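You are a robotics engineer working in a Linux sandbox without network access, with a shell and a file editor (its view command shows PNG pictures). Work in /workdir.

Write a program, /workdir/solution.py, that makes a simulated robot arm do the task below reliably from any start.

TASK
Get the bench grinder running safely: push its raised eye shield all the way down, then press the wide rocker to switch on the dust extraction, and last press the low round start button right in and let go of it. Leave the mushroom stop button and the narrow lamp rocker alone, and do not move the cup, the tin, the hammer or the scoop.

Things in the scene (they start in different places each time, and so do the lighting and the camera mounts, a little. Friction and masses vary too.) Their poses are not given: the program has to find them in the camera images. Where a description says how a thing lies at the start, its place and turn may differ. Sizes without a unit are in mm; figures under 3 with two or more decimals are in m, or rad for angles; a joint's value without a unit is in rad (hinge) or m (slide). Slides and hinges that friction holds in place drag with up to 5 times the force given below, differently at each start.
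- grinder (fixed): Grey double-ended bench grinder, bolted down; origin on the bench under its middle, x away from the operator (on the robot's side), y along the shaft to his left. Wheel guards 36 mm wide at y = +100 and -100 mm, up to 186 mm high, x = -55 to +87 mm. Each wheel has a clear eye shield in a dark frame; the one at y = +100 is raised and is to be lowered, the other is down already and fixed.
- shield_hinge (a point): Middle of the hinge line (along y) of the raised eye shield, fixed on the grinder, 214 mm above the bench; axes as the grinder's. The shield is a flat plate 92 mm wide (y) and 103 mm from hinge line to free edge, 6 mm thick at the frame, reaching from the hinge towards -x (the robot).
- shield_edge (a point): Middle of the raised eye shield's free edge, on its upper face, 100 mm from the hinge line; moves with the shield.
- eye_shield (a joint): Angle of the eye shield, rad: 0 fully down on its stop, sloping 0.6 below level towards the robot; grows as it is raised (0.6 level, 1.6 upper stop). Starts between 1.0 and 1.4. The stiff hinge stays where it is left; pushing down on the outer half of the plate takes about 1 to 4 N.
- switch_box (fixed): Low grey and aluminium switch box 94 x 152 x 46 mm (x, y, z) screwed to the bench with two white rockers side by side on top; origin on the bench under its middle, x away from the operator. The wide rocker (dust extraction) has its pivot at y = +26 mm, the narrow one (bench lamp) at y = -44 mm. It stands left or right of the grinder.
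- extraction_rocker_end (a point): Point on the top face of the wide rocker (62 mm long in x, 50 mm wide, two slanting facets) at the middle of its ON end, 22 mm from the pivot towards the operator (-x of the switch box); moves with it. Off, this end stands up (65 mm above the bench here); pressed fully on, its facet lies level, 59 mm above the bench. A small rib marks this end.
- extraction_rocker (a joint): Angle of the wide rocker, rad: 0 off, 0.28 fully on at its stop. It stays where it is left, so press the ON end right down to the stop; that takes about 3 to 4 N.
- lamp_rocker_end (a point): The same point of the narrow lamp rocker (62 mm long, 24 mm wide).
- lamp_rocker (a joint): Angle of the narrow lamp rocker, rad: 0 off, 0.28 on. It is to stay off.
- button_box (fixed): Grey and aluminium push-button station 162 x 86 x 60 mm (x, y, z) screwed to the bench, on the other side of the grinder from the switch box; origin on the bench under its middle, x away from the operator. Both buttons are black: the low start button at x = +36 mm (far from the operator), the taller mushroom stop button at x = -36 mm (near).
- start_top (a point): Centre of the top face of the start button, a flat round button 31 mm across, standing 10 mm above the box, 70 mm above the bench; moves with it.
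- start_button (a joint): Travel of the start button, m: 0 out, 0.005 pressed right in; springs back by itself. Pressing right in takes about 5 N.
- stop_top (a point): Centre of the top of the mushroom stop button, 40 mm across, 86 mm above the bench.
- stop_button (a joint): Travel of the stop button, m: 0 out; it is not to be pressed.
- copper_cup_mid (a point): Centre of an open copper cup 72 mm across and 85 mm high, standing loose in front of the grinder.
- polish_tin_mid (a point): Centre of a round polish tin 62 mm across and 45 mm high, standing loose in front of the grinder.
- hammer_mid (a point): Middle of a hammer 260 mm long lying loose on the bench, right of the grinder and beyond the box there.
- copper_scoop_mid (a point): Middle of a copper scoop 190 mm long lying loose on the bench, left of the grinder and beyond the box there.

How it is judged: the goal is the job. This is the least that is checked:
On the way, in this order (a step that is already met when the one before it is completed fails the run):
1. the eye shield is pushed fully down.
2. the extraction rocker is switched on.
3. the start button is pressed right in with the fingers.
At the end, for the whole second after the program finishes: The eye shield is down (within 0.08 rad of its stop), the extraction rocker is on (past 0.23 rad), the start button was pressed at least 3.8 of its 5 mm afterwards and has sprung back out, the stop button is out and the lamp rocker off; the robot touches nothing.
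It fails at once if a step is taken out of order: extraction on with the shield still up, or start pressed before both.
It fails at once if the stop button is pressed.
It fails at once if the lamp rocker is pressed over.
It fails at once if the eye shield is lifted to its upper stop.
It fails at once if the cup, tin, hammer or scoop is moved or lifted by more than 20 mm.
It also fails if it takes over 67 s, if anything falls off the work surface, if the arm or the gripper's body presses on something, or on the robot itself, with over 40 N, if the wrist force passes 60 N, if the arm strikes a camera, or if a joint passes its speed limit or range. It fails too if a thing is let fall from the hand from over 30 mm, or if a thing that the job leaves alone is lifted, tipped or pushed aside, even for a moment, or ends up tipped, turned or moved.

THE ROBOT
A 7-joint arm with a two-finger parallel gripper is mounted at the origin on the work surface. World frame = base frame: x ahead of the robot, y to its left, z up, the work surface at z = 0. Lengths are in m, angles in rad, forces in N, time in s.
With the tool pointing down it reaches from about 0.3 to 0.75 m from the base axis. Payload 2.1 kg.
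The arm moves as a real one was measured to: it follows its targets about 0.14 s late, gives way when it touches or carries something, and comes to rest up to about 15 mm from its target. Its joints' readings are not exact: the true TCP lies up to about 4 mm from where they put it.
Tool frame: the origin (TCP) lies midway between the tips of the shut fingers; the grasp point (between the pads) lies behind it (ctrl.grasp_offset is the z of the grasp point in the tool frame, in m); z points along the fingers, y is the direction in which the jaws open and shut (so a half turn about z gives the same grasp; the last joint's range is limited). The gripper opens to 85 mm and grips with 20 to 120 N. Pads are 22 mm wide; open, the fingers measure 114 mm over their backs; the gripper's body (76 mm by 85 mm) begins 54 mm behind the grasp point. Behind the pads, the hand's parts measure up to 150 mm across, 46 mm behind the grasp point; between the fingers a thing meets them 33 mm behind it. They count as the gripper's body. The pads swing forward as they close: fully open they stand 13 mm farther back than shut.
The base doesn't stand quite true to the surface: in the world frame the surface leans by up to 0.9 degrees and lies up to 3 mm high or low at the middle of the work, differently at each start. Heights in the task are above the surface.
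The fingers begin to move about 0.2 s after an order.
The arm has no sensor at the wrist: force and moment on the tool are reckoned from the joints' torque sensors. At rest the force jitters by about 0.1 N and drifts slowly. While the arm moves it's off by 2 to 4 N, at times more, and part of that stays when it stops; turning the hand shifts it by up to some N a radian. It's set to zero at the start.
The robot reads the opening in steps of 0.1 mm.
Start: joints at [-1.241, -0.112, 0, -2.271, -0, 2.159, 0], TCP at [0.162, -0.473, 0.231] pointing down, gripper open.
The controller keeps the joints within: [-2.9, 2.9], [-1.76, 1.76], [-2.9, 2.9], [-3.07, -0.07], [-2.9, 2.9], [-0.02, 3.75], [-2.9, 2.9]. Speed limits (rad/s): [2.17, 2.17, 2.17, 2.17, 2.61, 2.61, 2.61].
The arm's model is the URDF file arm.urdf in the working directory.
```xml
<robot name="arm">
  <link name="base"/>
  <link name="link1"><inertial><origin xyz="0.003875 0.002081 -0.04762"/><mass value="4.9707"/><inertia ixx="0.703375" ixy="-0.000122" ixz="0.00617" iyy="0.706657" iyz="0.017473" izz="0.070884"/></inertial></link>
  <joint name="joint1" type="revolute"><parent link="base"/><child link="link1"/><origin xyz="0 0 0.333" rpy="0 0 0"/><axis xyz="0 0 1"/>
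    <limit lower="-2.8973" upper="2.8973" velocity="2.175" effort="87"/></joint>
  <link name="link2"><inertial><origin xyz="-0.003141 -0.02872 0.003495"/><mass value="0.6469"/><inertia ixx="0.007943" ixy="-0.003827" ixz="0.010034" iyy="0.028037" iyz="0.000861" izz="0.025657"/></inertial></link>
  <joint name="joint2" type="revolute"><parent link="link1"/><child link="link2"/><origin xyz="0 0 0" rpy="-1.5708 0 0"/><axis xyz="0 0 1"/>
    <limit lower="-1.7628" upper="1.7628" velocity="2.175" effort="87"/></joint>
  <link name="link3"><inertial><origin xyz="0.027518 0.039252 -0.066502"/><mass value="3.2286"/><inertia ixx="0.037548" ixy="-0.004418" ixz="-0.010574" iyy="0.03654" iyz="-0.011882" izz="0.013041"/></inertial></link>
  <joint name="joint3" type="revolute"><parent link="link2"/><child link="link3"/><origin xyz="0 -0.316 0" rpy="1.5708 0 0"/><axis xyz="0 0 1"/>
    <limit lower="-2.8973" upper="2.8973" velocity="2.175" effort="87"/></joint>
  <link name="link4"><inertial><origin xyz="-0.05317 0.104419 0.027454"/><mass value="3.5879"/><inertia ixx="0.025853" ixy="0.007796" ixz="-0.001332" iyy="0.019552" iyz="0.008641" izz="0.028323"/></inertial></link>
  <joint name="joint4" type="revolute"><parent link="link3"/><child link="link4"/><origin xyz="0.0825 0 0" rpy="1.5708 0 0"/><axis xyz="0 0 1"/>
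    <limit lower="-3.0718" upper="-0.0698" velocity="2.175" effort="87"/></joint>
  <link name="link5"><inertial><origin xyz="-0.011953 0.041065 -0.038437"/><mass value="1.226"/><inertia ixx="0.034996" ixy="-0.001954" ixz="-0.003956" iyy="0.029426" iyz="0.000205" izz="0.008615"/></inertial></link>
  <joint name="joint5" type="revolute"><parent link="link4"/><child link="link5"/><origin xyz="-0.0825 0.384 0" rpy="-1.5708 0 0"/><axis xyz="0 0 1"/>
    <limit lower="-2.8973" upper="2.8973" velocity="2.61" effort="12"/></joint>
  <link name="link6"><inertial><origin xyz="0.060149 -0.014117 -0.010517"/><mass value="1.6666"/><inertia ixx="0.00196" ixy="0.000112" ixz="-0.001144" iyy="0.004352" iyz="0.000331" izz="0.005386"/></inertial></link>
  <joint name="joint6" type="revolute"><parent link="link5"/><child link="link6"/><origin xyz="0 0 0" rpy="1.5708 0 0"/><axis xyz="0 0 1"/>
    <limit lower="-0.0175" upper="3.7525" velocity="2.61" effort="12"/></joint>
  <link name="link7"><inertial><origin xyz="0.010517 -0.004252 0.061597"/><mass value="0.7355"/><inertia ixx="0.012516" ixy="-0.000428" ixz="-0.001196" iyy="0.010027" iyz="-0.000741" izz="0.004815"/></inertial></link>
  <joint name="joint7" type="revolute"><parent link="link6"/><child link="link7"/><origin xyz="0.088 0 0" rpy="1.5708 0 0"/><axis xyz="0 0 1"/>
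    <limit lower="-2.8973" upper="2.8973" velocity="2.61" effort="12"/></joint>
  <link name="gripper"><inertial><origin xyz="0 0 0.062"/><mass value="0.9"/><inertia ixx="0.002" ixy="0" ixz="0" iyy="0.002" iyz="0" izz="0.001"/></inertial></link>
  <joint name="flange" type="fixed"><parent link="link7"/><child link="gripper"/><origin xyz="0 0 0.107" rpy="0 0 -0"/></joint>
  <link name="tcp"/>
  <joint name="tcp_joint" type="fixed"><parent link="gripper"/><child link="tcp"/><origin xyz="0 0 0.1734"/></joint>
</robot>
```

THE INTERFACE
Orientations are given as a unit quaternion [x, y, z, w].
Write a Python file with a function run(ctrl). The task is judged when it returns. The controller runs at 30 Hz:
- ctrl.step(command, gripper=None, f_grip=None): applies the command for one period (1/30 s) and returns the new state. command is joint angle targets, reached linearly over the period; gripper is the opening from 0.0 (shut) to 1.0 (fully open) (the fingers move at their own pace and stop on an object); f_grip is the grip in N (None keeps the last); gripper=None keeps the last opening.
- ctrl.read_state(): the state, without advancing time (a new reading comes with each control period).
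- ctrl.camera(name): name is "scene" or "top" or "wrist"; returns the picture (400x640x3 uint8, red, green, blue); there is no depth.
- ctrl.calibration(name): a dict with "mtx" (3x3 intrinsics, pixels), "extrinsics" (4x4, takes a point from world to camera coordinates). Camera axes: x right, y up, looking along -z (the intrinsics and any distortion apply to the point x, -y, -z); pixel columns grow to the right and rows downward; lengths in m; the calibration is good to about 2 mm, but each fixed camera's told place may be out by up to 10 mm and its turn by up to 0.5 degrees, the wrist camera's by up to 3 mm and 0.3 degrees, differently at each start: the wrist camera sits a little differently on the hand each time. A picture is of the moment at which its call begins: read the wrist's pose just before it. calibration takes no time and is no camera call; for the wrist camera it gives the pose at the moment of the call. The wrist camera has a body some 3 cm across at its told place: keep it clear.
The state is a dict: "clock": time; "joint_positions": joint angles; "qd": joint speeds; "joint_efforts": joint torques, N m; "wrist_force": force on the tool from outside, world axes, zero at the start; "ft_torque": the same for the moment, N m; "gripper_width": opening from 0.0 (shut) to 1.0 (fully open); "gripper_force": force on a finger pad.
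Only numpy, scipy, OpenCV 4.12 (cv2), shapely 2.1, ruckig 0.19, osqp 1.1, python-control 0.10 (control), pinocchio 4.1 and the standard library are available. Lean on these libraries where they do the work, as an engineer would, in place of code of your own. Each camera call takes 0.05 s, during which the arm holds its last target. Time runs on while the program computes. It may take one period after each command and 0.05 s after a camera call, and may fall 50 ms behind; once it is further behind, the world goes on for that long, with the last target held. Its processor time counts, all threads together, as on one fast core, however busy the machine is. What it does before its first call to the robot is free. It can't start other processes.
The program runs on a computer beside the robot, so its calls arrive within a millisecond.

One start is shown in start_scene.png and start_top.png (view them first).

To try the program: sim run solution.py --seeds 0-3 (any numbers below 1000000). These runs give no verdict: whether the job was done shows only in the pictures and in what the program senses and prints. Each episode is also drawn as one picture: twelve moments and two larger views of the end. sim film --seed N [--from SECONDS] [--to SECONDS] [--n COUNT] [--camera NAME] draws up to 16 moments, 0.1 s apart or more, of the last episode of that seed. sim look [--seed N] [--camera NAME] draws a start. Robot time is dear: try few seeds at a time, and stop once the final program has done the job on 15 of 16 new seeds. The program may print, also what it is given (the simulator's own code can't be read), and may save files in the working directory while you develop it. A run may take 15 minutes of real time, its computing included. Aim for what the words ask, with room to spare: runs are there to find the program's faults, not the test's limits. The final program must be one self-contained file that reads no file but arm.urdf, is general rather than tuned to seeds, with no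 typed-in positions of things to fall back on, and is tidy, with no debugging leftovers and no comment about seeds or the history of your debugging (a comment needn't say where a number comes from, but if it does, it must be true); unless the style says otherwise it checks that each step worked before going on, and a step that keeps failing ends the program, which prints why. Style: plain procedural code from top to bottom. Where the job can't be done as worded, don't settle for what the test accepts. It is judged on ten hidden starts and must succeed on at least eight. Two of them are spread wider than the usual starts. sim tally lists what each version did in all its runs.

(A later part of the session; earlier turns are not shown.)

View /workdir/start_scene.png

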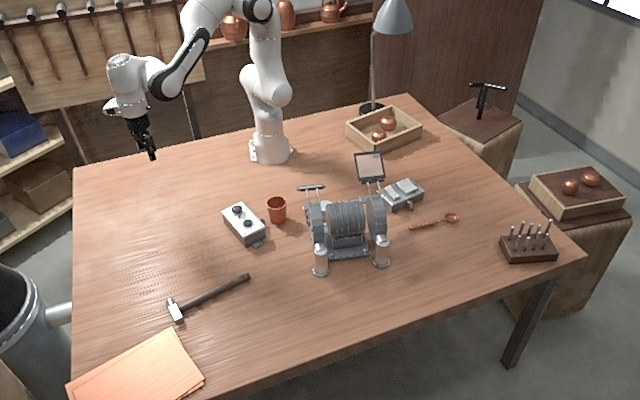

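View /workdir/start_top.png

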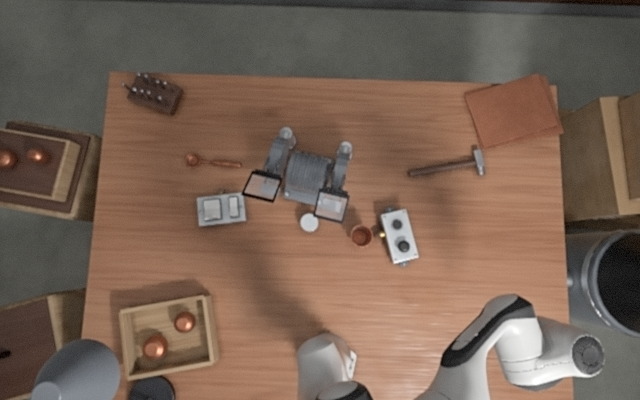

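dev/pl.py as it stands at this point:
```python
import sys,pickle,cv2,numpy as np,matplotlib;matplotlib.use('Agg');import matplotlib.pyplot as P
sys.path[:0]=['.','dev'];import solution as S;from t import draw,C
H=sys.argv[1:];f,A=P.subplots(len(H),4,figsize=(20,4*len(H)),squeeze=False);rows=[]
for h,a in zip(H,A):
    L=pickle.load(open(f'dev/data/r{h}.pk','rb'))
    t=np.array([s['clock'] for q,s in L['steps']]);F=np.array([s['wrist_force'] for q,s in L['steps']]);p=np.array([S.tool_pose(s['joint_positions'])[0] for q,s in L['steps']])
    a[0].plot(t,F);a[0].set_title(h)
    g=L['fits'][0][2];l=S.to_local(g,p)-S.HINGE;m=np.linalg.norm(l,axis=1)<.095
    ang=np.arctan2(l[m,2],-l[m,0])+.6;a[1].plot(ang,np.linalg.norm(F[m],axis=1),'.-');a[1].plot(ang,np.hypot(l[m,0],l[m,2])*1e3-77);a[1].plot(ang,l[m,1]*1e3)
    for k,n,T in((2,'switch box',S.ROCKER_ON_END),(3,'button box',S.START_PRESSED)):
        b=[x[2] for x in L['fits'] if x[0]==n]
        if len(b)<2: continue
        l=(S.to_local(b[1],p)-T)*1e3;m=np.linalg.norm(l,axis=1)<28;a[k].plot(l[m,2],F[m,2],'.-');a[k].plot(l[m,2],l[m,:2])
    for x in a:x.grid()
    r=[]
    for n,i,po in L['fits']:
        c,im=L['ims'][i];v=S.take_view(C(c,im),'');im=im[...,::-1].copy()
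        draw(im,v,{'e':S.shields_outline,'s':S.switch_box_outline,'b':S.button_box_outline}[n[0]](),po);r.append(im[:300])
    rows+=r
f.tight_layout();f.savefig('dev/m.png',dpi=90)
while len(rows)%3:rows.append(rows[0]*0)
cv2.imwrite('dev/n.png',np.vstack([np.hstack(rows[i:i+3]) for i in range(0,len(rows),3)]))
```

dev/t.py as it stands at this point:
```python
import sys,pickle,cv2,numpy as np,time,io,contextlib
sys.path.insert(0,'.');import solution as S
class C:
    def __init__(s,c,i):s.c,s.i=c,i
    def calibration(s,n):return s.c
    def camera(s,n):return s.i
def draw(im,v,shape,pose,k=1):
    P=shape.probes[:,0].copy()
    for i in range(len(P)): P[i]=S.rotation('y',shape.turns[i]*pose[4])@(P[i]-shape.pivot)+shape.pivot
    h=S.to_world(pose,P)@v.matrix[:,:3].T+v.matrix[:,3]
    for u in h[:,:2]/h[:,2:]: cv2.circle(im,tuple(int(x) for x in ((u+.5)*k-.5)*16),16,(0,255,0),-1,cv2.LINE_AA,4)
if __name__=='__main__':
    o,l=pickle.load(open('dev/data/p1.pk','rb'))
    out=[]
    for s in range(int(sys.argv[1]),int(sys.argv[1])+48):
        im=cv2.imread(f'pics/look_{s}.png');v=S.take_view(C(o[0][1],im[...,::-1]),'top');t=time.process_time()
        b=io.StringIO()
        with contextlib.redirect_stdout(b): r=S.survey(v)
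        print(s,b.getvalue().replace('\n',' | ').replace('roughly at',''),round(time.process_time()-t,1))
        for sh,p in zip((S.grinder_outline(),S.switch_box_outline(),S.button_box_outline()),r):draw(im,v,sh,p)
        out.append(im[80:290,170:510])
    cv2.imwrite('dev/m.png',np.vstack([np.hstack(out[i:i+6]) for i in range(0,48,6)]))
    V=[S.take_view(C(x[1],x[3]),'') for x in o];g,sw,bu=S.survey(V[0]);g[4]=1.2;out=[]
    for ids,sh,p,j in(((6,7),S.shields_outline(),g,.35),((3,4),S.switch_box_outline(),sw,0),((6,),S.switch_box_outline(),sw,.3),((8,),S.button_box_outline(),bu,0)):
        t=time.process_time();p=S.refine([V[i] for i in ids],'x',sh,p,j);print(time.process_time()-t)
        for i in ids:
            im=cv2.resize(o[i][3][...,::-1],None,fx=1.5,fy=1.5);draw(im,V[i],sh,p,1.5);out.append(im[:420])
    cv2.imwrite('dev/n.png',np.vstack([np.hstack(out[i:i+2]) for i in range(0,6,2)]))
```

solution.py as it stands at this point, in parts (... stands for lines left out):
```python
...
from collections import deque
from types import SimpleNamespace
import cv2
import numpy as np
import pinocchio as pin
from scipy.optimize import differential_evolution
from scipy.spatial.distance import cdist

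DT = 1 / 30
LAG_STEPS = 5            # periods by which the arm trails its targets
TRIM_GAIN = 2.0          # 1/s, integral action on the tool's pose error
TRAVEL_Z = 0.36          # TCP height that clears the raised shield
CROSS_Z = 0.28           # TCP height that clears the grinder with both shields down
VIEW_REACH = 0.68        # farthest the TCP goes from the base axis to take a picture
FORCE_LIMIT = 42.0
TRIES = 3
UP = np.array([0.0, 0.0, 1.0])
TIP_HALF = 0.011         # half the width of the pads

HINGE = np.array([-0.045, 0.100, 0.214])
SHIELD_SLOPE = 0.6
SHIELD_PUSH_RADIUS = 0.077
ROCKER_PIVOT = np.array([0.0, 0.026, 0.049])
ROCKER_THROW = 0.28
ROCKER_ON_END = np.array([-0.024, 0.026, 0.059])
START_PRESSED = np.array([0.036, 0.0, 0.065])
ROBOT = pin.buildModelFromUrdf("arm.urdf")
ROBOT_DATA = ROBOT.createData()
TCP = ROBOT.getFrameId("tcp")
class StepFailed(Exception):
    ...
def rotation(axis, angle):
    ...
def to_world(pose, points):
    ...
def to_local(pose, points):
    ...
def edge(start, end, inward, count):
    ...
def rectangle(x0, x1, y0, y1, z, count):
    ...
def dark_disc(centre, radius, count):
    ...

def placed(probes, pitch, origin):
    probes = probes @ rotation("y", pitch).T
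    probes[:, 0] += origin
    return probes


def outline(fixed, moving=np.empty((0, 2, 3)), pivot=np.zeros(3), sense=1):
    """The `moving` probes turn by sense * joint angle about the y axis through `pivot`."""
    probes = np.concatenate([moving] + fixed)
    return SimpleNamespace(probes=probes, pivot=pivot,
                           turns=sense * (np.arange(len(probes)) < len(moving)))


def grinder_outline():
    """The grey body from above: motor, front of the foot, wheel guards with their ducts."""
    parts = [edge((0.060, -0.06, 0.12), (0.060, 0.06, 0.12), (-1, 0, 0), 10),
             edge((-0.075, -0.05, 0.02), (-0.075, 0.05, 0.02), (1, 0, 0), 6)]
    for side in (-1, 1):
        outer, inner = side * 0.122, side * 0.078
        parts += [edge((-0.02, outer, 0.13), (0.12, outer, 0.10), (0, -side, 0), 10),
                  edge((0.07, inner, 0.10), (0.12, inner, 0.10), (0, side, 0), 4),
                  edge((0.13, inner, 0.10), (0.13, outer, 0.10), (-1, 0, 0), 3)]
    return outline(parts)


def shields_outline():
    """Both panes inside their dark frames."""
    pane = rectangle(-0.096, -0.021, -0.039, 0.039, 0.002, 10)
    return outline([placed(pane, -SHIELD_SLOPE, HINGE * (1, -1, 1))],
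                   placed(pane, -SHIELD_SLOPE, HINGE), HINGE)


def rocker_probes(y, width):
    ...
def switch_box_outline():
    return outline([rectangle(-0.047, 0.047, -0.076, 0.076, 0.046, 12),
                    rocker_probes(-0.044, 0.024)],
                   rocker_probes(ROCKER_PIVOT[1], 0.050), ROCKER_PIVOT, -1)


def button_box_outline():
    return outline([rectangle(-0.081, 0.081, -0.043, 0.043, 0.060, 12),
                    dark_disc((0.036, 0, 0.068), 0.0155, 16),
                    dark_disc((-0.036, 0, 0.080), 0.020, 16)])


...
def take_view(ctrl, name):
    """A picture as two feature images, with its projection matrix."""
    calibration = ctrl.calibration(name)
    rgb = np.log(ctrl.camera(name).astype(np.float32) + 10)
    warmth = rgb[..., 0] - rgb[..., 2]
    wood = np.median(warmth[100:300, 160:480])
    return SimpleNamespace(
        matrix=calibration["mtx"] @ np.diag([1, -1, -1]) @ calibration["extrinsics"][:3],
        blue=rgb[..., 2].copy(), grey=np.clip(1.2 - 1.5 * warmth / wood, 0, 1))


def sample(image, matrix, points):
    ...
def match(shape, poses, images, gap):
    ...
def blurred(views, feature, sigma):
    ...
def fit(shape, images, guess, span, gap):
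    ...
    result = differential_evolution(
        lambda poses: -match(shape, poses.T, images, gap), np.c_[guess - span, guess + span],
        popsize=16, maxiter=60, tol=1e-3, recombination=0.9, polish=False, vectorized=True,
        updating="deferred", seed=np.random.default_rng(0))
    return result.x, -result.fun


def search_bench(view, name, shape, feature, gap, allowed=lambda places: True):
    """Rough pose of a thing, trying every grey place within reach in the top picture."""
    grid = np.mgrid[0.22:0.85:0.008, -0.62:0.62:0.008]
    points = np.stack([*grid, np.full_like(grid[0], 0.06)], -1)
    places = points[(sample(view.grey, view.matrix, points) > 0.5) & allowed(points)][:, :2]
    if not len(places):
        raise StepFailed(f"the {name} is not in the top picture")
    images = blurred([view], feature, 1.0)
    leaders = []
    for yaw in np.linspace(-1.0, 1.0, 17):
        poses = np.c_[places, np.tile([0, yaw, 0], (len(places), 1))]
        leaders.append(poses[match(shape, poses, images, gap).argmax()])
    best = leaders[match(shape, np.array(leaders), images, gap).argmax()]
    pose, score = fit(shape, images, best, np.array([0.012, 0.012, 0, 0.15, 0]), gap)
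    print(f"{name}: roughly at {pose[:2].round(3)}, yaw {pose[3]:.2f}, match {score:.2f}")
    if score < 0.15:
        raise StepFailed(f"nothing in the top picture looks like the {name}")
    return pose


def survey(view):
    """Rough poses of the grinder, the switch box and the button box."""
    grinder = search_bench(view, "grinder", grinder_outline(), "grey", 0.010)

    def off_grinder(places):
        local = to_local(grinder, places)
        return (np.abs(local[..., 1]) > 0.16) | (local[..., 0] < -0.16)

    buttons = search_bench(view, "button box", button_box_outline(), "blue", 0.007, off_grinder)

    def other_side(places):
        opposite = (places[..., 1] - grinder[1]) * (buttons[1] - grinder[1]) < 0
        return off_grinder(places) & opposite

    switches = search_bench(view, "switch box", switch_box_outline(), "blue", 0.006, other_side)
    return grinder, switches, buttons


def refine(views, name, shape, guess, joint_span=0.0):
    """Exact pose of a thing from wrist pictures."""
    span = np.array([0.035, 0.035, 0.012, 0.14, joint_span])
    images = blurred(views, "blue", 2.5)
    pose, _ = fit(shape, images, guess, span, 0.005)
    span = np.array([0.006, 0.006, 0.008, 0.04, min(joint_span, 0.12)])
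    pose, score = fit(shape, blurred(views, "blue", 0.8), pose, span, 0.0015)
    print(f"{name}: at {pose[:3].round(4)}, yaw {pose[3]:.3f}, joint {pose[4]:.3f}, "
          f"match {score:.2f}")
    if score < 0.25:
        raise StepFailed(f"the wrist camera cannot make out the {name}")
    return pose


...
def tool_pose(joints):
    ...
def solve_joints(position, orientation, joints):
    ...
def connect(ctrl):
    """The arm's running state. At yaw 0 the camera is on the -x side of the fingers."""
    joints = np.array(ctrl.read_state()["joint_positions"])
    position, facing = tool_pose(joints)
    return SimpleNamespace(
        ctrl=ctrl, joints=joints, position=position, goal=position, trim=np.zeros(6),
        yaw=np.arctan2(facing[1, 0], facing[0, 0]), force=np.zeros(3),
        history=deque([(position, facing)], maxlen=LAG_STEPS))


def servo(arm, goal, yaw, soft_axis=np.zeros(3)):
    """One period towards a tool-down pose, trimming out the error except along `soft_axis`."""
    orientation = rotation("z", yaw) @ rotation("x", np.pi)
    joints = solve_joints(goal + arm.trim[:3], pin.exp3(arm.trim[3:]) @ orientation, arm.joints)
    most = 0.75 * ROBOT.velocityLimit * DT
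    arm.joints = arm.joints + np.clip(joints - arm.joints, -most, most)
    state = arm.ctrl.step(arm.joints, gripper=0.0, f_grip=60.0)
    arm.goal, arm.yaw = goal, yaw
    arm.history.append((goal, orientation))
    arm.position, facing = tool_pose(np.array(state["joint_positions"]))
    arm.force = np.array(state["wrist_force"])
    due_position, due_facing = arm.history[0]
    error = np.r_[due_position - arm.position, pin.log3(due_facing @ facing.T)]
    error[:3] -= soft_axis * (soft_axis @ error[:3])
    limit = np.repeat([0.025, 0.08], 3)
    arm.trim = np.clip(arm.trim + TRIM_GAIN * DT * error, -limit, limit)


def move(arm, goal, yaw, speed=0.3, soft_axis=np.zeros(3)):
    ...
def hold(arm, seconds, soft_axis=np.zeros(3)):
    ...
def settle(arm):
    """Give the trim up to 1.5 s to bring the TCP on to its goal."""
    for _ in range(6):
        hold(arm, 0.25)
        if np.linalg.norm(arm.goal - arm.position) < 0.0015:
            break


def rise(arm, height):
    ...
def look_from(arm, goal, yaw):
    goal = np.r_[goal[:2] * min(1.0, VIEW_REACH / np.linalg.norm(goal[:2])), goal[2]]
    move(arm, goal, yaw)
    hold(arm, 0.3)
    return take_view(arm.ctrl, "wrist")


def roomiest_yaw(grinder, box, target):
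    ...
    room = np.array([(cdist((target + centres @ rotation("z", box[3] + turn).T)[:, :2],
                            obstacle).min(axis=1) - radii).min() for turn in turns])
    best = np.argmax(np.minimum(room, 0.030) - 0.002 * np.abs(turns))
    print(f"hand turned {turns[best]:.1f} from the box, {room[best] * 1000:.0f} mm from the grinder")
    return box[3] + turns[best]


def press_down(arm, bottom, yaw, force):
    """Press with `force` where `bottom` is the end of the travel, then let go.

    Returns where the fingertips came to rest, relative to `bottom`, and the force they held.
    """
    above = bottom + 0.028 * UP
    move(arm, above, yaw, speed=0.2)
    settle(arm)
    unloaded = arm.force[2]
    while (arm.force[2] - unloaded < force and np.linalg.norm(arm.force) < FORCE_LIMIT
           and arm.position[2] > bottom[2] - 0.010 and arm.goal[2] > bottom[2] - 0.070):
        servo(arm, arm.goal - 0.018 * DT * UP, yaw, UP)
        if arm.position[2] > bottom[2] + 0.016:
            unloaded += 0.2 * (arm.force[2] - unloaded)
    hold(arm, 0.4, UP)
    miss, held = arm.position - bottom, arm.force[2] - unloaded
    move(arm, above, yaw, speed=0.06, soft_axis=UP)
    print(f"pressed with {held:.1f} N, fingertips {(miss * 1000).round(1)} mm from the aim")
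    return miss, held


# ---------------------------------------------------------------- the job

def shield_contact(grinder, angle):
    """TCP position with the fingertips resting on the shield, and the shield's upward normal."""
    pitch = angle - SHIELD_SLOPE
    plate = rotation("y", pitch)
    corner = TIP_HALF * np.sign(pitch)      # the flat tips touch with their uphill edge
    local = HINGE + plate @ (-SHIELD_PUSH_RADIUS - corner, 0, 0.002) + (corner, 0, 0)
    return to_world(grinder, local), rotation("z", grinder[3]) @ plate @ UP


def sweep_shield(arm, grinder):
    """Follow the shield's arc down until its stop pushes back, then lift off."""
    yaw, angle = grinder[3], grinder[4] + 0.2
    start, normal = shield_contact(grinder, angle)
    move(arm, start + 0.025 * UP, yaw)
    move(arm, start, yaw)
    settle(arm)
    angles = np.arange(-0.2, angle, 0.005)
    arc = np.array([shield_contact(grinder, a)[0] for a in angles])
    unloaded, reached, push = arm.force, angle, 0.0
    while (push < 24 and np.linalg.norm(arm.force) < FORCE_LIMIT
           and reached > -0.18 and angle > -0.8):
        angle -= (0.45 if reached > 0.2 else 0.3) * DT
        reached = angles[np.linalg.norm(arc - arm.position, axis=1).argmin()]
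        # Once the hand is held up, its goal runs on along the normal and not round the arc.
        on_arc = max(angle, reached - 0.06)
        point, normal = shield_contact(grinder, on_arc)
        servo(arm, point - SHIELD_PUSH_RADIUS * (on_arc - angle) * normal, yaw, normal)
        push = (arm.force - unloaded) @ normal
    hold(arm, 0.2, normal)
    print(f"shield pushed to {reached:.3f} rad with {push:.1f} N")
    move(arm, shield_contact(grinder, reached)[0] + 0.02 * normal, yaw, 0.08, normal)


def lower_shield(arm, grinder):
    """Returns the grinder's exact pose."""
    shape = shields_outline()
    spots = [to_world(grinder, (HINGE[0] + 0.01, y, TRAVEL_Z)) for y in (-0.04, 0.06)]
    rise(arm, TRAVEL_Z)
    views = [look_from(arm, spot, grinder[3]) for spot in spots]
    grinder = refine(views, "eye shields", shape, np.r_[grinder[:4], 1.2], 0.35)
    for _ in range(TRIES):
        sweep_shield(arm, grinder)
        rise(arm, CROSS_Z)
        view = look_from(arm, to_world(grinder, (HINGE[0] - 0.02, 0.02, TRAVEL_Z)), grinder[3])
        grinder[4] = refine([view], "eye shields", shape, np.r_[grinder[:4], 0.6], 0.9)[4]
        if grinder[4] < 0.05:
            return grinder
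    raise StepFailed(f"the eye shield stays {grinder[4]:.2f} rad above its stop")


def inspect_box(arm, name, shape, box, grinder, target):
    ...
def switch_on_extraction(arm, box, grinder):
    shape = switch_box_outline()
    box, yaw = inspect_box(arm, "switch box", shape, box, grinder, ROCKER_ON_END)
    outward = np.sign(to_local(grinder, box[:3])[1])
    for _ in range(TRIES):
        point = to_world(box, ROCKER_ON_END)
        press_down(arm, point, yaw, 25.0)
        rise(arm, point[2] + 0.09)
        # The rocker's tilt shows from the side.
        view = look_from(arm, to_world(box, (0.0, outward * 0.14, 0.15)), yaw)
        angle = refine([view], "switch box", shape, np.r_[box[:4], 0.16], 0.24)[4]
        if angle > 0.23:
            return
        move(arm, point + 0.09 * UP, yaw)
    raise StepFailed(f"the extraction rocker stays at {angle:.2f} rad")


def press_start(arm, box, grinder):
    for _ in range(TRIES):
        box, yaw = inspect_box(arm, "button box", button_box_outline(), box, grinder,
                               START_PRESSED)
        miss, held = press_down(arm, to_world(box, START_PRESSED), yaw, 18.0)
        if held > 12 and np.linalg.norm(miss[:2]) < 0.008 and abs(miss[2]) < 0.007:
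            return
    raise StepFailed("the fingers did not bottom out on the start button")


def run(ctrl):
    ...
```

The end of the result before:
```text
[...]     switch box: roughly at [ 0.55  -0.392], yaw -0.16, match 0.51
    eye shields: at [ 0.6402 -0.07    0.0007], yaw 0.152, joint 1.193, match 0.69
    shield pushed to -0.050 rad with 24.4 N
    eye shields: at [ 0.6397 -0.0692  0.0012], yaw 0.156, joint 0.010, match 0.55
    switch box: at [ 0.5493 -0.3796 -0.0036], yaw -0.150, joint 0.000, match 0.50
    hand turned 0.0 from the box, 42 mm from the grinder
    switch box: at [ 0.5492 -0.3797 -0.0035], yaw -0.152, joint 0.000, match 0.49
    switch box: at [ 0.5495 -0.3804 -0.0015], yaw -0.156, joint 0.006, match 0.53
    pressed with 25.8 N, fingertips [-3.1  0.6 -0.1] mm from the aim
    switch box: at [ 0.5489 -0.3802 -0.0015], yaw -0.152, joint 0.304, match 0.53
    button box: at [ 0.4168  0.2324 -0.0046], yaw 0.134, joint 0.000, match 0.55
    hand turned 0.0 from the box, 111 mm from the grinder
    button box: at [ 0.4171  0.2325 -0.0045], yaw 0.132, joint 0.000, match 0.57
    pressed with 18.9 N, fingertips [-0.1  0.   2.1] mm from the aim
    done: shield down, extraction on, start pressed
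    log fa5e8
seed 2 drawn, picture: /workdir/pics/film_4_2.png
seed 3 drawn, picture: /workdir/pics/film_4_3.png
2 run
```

```bash
cd /workdir; python dev/pl.py 0c325 fa5e8; sim film --seed 2 --from 6 --to 12 --n 12 --camera wrist
```

View /workdir/dev/m.png

View /workdir/dev/n.png

View /workdir/pics/film_4_3.png

```text
picture: /workdir/pics/part_0_2.png
```

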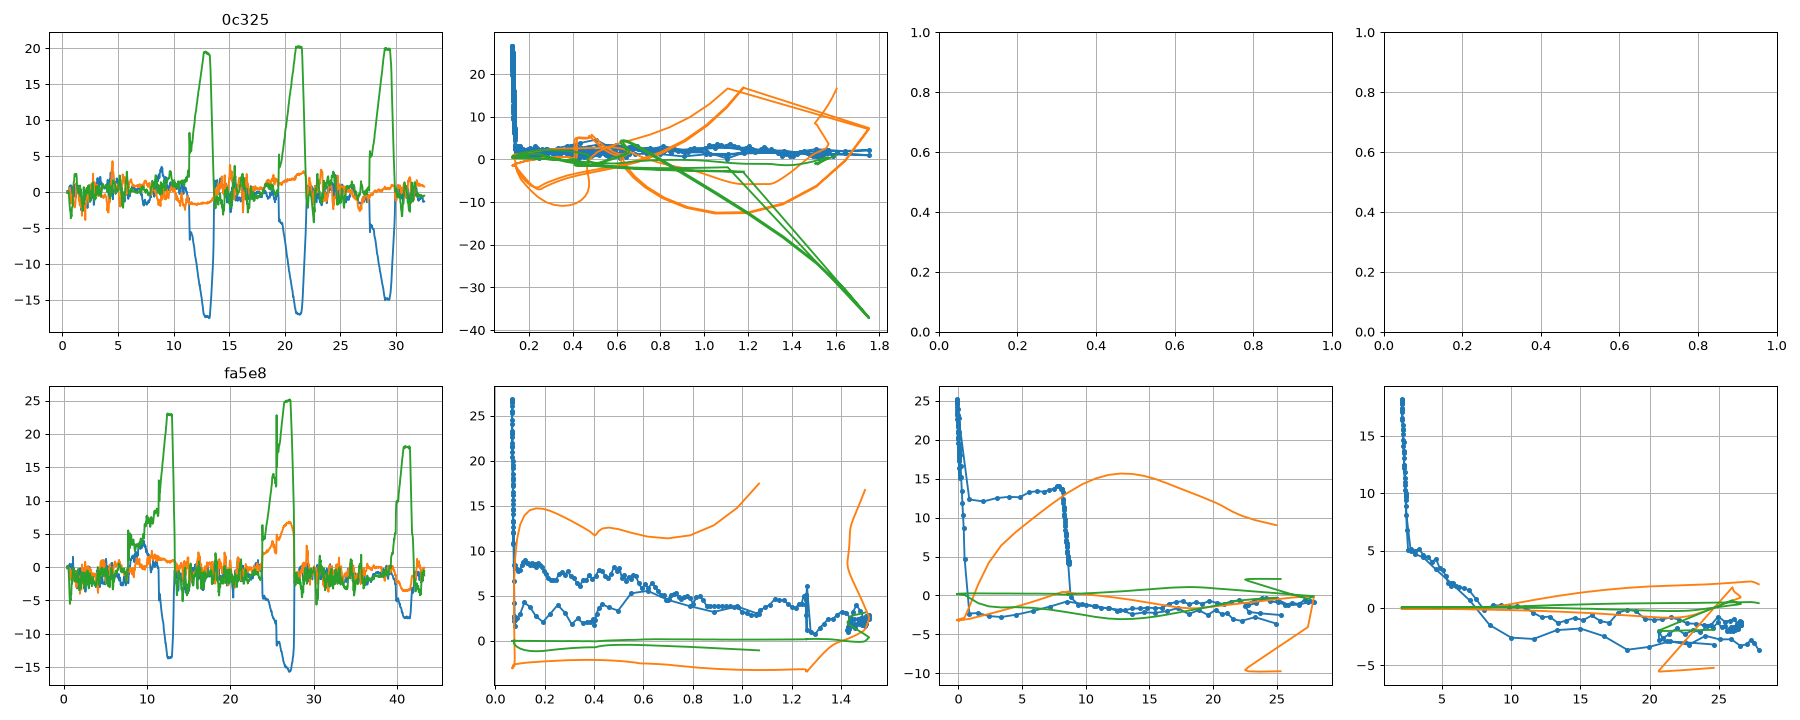

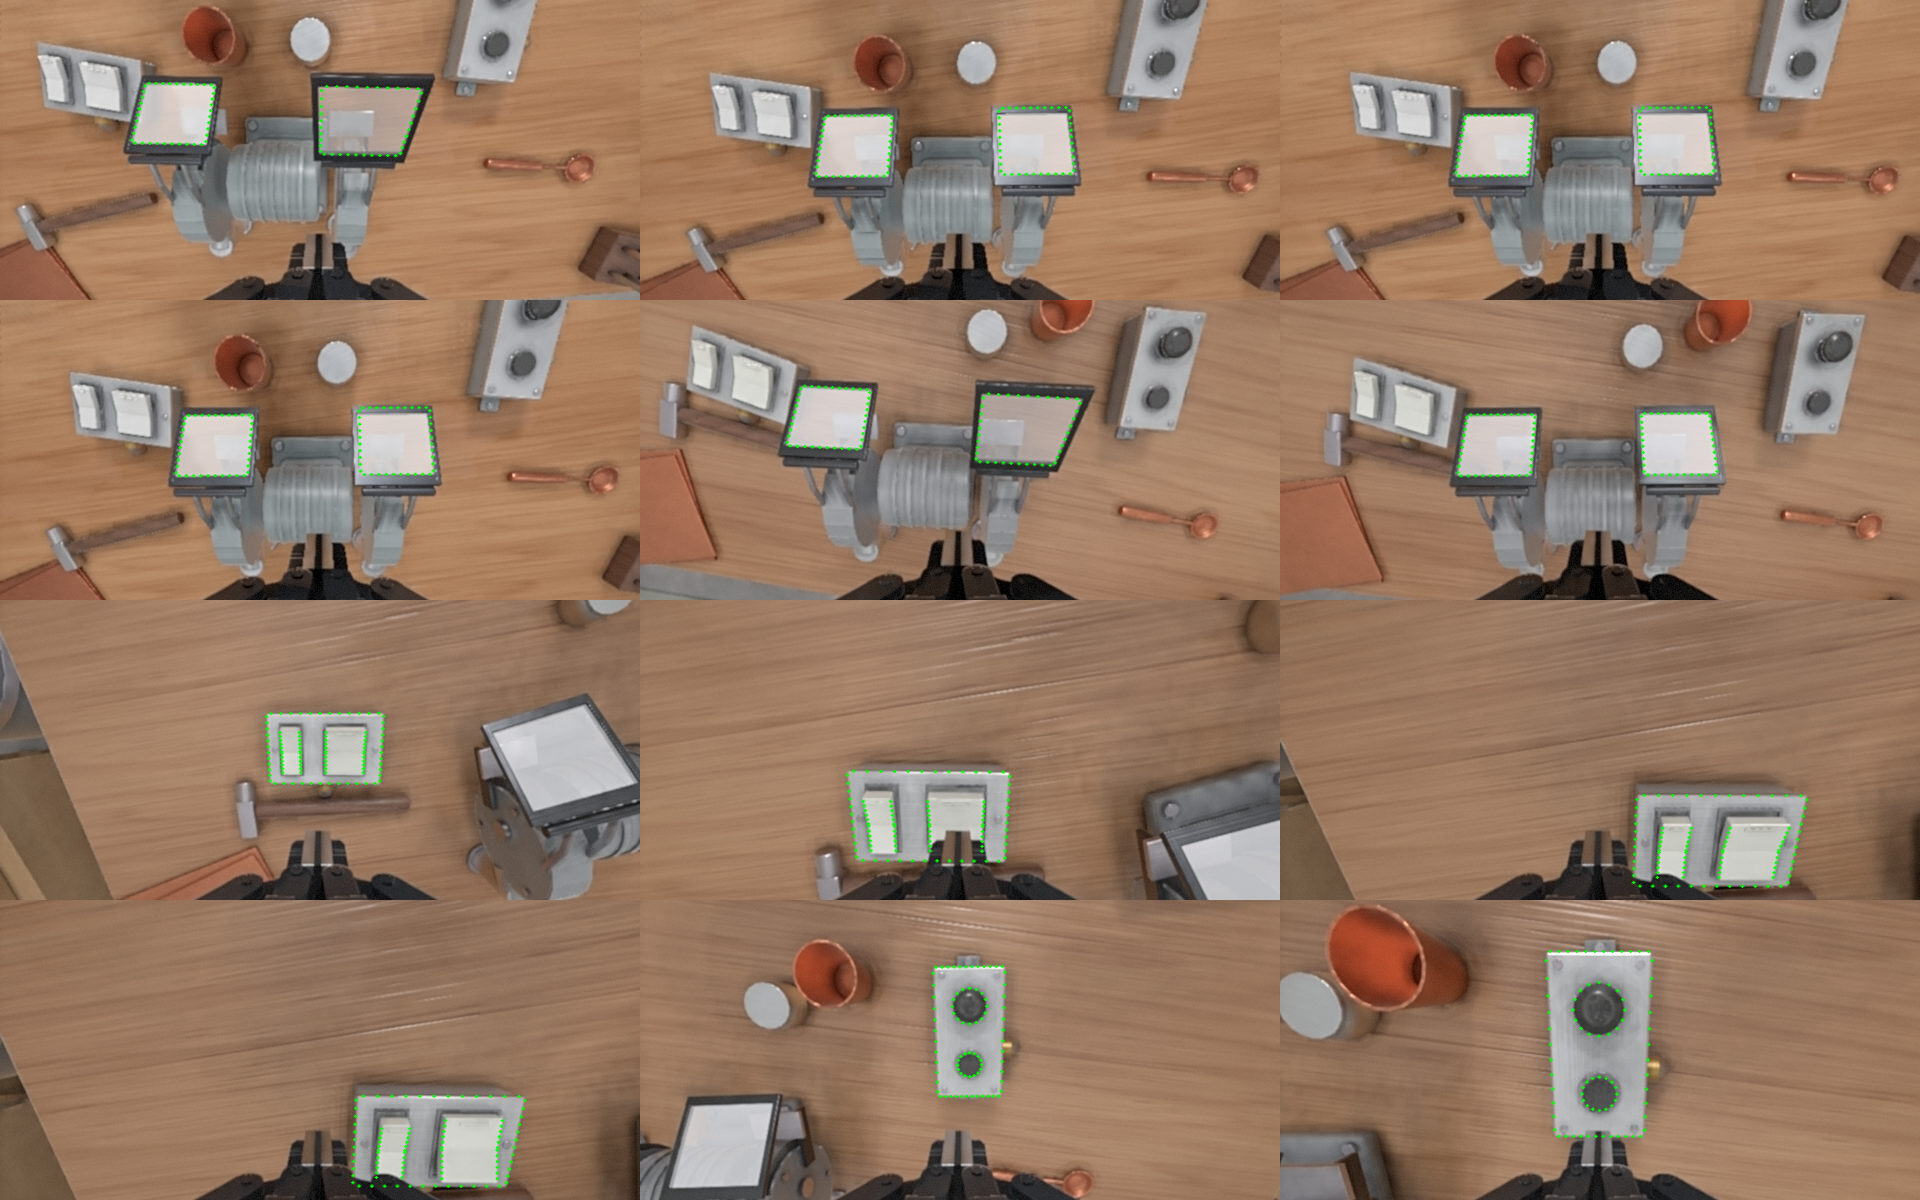

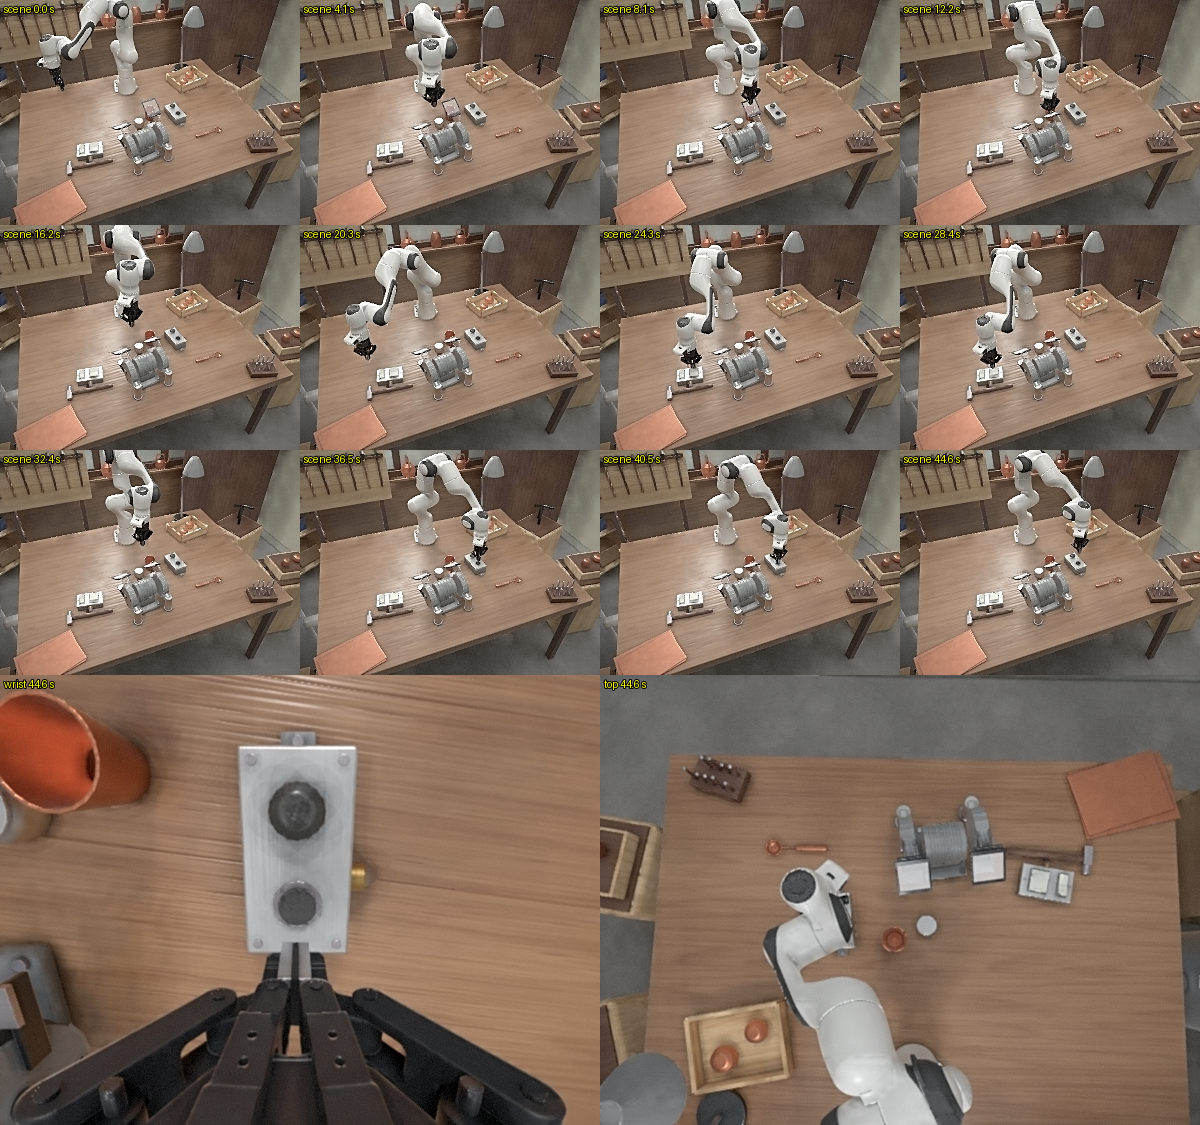

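```bash
cd /workdir; python - <<'E'
s=open('solution.py').read()
def R(a,b):
    global s
    assert a in s,a
    s=s.replace(a,b)
R('VIEW_REACH = 0.68        # farthest the TCP goes from the base axis to take a picture\n','VIEW_STRETCH = 0.68      # farthest the wrist goes from the shoulder to take a picture\n')
R('FORCE_LIMIT = 42.0\n','FORCE_LIMIT = 42.0\nFIRM_CONTACT = 7.0       # N, above which the fingertips grip what they push\nYIELD = 0.0015           # m/N, pose error that a sideways force counts as in firm contact\n')
R('''def outline(fixed, moving''','''def outline(feature, fixed, moving''')
R('''    """The `moving` probes turn by sense * joint angle about the y axis through `pivot`."""''','''    """Edges to look for in a feature image.

    The `moving` probes turn by sense * joint angle about the y axis through `pivot`.
    """''')
R('SimpleNamespace(probes=probes,','SimpleNamespace(feature=feature, probes=probes,')
R('outline(parts)','outline("grey", parts)')
R('outline([placed(pane','outline("red", [placed(pane')
R('''outline([rectangle(-0.047, 0.047, -0.076, 0.076, 0.046, 12),
''','''outline("blue", [rectangle(-0.047, 0.047, -0.076, 0.076, 0.046, 12),
        ''')
R('''outline([rectangle(-0.081, 0.081, -0.043, 0.043, 0.060, 12),
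                    dark_disc((0.036, 0, 0.068), 0.0155, 16),
''','''outline("blue", [rectangle(-0.081, 0.081, -0.043, 0.043, 0.060, 12),
                            dark_disc((0.036, 0, 0.068), 0.0155, 16),
        ''')
R('as two feature','as three feature')
R('blue=rgb[..., 2].copy(), grey','red=rgb[..., 0].copy(), blue=rgb[..., 2].copy(),\n        grey')
R('name, shape, feature, gap,','name, shape, gap,');R('[view], feature,','[view], shape.feature,')
R('(), "grey", ','(), ');R('(), "blue", ','(), ');R('views, "blue",','views, shape.feature,')
R('''    images = blurred(views, shape.feature, 2.5)
    pose, _ = fit(shape, images,''','''    pose, _ = fit(shape, blurred(views, shape.feature, 2.5),''')
R('force=np.zeros(3),','force=np.zeros(3), tare=np.zeros(3),')
R('''    """One period towards a tool-down pose, trimming out the error except along `soft_axis`."""''','''    """One period towards a tool-down pose, trimming out the error except along `soft_axis`.

    While the fingers push firmly along that axis, the trim relieves sideways force instead.
    """''')
R('np.array(state["wrist_force"])','np.array(state["wrist_force"]) - arm.tare')
R('''    error[:3] -= soft''','''    if arm.force @ soft_axis > FIRM_CONTACT:
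        error[:3] = YIELD * arm.force
    error[:3] -= soft''')
R('''on to its goal."""''','''on to its goal, then zero the force."""''')
R('''< 0.0015:
            break
''','''< 0.0015:
            break
    arm.tare, arm.force = arm.tare + arm.force, np.zeros(3)
''')
R('''    goal = np.r_[goal[:2] * min(1.0, VIEW_REACH /''','''    """A wrist picture from `goal`, drawn in towards the base if the arm would be at full stretch."""
    reach = 0.088 + np.sqrt(VIEW_STRETCH ** 2 - (goal[2] - 0.053) ** 2)
    goal = np.r_[goal[:2] * min(1.0, reach /''')
a=s.index('def press_down');b=s.index('# ---------------------------------------------------------------- the job')
s=s[:a]+'''def press_down(arm, bottom, yaw, force):
    """Press with `force` where `bottom` is the end of the travel, then let go.

    Returns whether something gave way under the fingertips and then stopped them there.
    """
    above = bottom + 0.028 * UP
    move(arm, above, yaw, speed=0.2)
    settle(arm)
    touch_height = arm.position[2]
    while (arm.force[2] < force and np.linalg.norm(arm.force) < FORCE_LIMIT
           and arm.position[2] > bottom[2] - 0.010 and arm.goal[2] > bottom[2] - 0.070):
        servo(arm, arm.goal - 0.018 * DT * UP, yaw, UP)
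        if arm.position[2] > bottom[2] + 0.014 and arm.goal[2] > bottom[2]:
            arm.tare = arm.tare + 0.1 * arm.force       # the reading shifts as the arm moves off
        if arm.force[2] < 2.5:
            touch_height = arm.position[2]
    hold(arm, 0.4, UP)
    miss, held, give = arm.position - bottom, arm.force[2], touch_height - arm.position[2]
    move(arm, above, yaw, speed=0.045, soft_axis=UP)
    print(f"pressed with {held:.1f} N, felt {give * 1000:.1f} mm of give, "
          f"fingertips {(miss * 1000).round(1)} mm from the aim")
    return held > 0.7 * force and give > 0.0015 and np.abs(miss).max() < 0.008


'''+s[b:]
R('then lift off."""','then lift off.\n\n    Returns the angle that the fingertips reached.\n    """')
R('''    unloaded, reached, push = arm.force, angle, 0.0''','''    reached, push = angle, 0.0''')
R('(arm.force - unloaded) @ normal','arm.force @ normal')
R('''yaw, 0.08, normal)
''','''yaw, 0.05, normal)
    return reached
''')
R('        sweep_shield(arm, grinder)','        reached = sweep_shield(arm, grinder)')
R('''        if grinder[4] < 0.05:''','''        # Glare on the frame can make the pane look longer, and so higher; then touch decides.
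        if grinder[4] < 0.05 or (grinder[4] < 0.25 and reached < 0.06):''')
R('(0.0, outward * 0.14, 0.15)','(0.02, ROCKER_PIVOT[1] + outward * 0.14, 0.15)')
R('''        view = look_from(arm, to_world(box, (0.02, ROCKER_PIVOT[1] + outward * 0.14, 0.15)), yaw)
''','''        view = look_from(arm, beside, box[3])
''')
R('''    for _ in range(TRIES):
        point = to_world(box, ROCKER_ON_END)
''','''    beside = to_world(box, (0.02, ROCKER_PIVOT[1] + outward * 0.14, 0.15))
    point = to_world(box, ROCKER_ON_END)
    for _ in range(TRIES):
''')
R('''        miss, held = press_down(arm, to_world(box, START_PRESSED), yaw, 18.0)
        if held > 12 and np.linalg.norm(miss[:2]) < 0.008 and abs(miss[2]) < 0.007:''','''        if press_down(arm, to_world(box, START_PRESSED), yaw, 18.0):''')
open('solution.py','w').write(s)
E
cat > dev/u.py <<'E'
import sys,pickle,cv2,numpy as np,io,contextlib
sys.path[:0]=['.','dev'];import solution as S;from t import C
for h in ('0c325','fa5e8'):
    L=pickle.load(open(f'dev/data/r{h}.pk','rb'));V=[S.take_view(C(*x),'') for x in L['ims']]
    g=S.survey(V[0])[0];g=S.refine(V[1:3],'s',S.shields_outline(),np.r_[g[:4],1.2],.35)
    for n,i,p in L['fits'][1:]:
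        if n[0]=='e':S.refine([V[i]],'s',S.shields_outline(),np.r_[g[:4],.6],.9)
c=L['ims'][0][0]
for s in range(1,49):
    with contextlib.redirect_stdout(io.StringIO()) as b:
        g,sw,bu=S.survey(S.take_view(C(c,cv2.imread(f'pics/look_{s}.png')[...,::-1]),''))
        S.roomiest_yaw(g,sw,S.to_world(sw,S.ROCKER_ON_END));S.roomiest_yaw(g,bu,S.to_world(bu,S.START_PRESSED))
    print(s,[(l.split()[2],l.split()[6]) for l in b.getvalue().splitlines()[3:]],S.to_local(g,sw[:3])[:2].round(2),S.to_local(g,bu[:3])[:2].round(2),[round(float(np.hypot(*p[:2])),2) for p in (g,sw,bu)])
E
python dev/u.py
```

```text
grinder: roughly at [ 0.619 -0.016], yaw -0.11, match 0.85
button box: roughly at [0.436 0.315], yaw -0.19, match 0.70
switch box: roughly at [ 0.455 -0.293], yaw -0.28, match 0.55
s: at [ 0.6098 -0.0143 -0.001 ], yaw -0.130, joint 1.236, match 0.66
s: at [ 0.6088 -0.0118  0.0015], yaw -0.122, joint -0.000, match 0.56
s: at [ 0.6086 -0.0118  0.0017], yaw -0.122, joint -0.000, match 0.57
s: at [ 0.6087 -0.0119  0.0017], yaw -0.122, joint -0.003, match 0.57
grinder: roughly at [ 0.645 -0.086], yaw 0.20, match 0.78
button box: roughly at [0.422 0.224], yaw 0.12, match 0.70
switch box: roughly at [ 0.55  -0.392], yaw -0.16, match 0.51
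s: at [ 6.40e-01 -6.99e-02  6.00e-04], yaw 0.154, joint 1.198, match 0.70
s: at [ 0.6393 -0.0689  0.0017], yaw 0.158, joint -0.002, match 0.58
1 [('0.0', '145'), ('0.0', '63')] [-0.28 -0.32] [-0.13  0.29] [0.63, 0.6, 0.48]
2 [('0.0', '40'), ('0.0', '96')] [-0.13 -0.29] [-0.22  0.31] [0.59, 0.5, 0.53]
3 [('0.0', '33'), ('0.0', '124')] [-0.15 -0.28] [-0.16  0.35] [0.65, 0.68, 0.48]
4 [('0.0', '83'), ('0.0', '76')] [-0.13 -0.33] [-0.27  0.24] [0.65, 0.6, 0.48]
5 [('0.0', '164'), ('0.0', '118')] [-0.28  0.22] [-0.22 -0.33] [0.66, 0.49, 0.49]
6 [('0.0', '146'), ('0.0', '85')] [-0.16  0.33] [-0.16 -0.31] [0.6, 0.46, 0.62]
7 [('0.0', '155'), ('0.0', '76')] [-0.11 -0.38] [-0.26  0.24] [0.65, 0.6, 0.51]
8 [('0.0', '70'), ('0.0', '134')] [-0.1   0.26] [-0.26 -0.32] [0.61, 0.5, 0.58]
9 [('0.0', '193'), ('0.0', '98')] [-0.14  0.39] [-0.3  -0.23] [0.59, 0.48, 0.48]
10 [('0.0', '101'), ('0.0', '98')] [-0.19 -0.26] [-0.27  0.26] [0.69, 0.52, 0.53]
11 [('0.0', '158'), ('0.0', '82')] [-0.25  0.28] [-0.04 -0.31] [0.52, 0.47, 0.51]
12 [('0.0', '96'), ('-0.4', '33')] [-0.07 -0.35] [-0.22  0.19] [0.53, 0.45, 0.48]
13 [('0.0', '79'), ('0.0', '105')] [-0.14 -0.33] [-0.29  0.25] [0.67, 0.55, 0.53]
14 [('0.0', '176'), ('0.0', '72')] [-0.13  0.37] [-0.28 -0.22] [0.64, 0.53, 0.52]
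15 [('0.0', '107'), ('0.0', '110')] [-0.24  0.18] [-0.13 -0.34] [0.62, 0.52, 0.47]
16 [('0.0', '124'), ('0.0', '55')] [-0.22 -0.27] [-0.19  0.27] [0.67, 0.65, 0.44]
17 [('0.0', '191'), ('0.0', '79')] [-0.26  0.33] [-0.19 -0.3 ] [0.69, 0.49, 0.63]
18 [('0.0', '71'), ('0.0', '166')] [-0.2   0.23] [-0.08 -0.4 ] [0.7, 0.7, 0.53]
19 [('0.0', '115'), ('0.0', '127')] [-0.25  0.21] [-0.12 -0.35] [0.62, 0.53, 0.5]
20 [('0.0', '85'), ('0.0', '87')] [-0.18  0.27] [-0.15 -0.3 ] [0.68, 0.66, 0.52]
21 [('0.0', '170'), ('0.0', '102')] [-0.27  0.28] [-0.1  -0.33] [0.61, 0.63, 0.43]
22 [('0.0', '208'), ('0.0', '58')] [-0.14  0.4 ] [-0.24 -0.23] [0.57, 0.45, 0.52]
23 [('0.0', '97'), ('0.0', '77')] [-0.12 -0.34] [-0.24  0.27] [0.61, 0.51, 0.54]
24 [('0.6', '32'), ('0.0', '97')] [-0.15 -0.26] [-0.16  0.32] [0.67, 0.53, 0.66]
25 [('0.0', '76'), ('0.0', '121')] [-0.17 -0.27] [-0.21  0.32] [0.68, 0.57, 0.58]
26 [('0.0', '174'), ('0.0', '56')] [-0.11  0.36] [-0.21 -0.26] [0.66, 0.65, 0.52]
27 [('0.0', '61'), ('0.0', '111')] [-0.2  -0.25] [-0.19  0.33] [0.66, 0.59, 0.5]
28 [('0.0', '163'), ('0.0', '96')] [-0.12 -0.37] [-0.31  0.16] [0.65, 0.44, 0.54]
29 [('0.0', '114'), ('0.0', '34')] [-0.15 -0.35] [-0.22  0.23] [0.7, 0.63, 0.55]
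30 [('0.0', '172'), ('0.0', '51')] [-0.11  0.36] [-0.19 -0.27] [0.58, 0.56, 0.5]
31 [('0.0', '34'), ('0.0', '113')] [-0.18 -0.26] [-0.21  0.31] [0.67, 0.51, 0.62]
32 [('0.0', '136'), ('0.0', '89')] [-0.16  0.32] [-0.28 -0.23] [0.66, 0.49, 0.54]
33 [('0.0', '117'), ('0.0', '56')] [-0.17 -0.34] [-0.21  0.26] [0.71, 0.64, 0.57]
34 [('0.0', '84'), ('0.0', '75')] [-0.12  0.28] [-0.15 -0.3 ] [0.63, 0.62, 0.52]
35 [('0.0', '123'), ('-0.2', '30')] [-0.14  0.32] [-0.21 -0.22] [0.69, 0.64, 0.53]
36 [('0.0', '109'), ('0.0', '97')] [-0.17 -0.31] [-0.15  0.32] [0.62, 0.52, 0.6]
37 [('0.0', '132'), ('0.0', '99')] [-0.28 -0.3 ] [-0.18  0.32] [0.66, 0.66, 0.43]
38 [('0.0', '112'), ('0.0', '59')] [-0.13  0.3 ] [-0.21 -0.26] [0.65, 0.63, 0.49]
39 [('0.0', '139'), ('0.0', '77')] [-0.21  0.29] [-0.11 -0.31] [0.65, 0.59, 0.56]
40 [('0.0', '140'), ('0.0', '128')] [-0.26  0.25] [-0.12 -0.35] [0.64, 0.59, 0.49]
41 [('0.0', '114'), ('0.0', '128')] [-0.15  0.3 ] [-0.3  -0.27] [0.65, 0.46, 0.6]
42 [('0.0', '156'), ('0.0', '174')] [-0.28 -0.26] [-0.2   0.38] [0.65, 0.47, 0.58]
43 [('0.0', '95'), ('0.0', '163')] [-0.26 -0.2 ] [-0.12  0.38] [0.57, 0.46, 0.47]
44 [('0.0', '32'), ('0.0', '167')] [-0.2  -0.22] [-0.09  0.4 ] [0.61, 0.51, 0.59]
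45 [('0.0', '165'), ('0.0', '76')] [-0.13  0.36] [-0.25 -0.25] [0.6, 0.54, 0.47]
46 [('0.0', '116'), ('0.0', '110')] [-0.24 -0.21] [-0.16  0.33] [0.7, 0.49, 0.66]
47 [('0.0', '186'), ('-0.3', '31')] [-0.13 -0.41] [-0.22  0.21] [0.69, 0.61, 0.57]
48 [('0.0', '156'), ('0.0', '109')] [-0.12  0.35] [-0.2  -0.31] [0.62, 0.54, 0.6]
```

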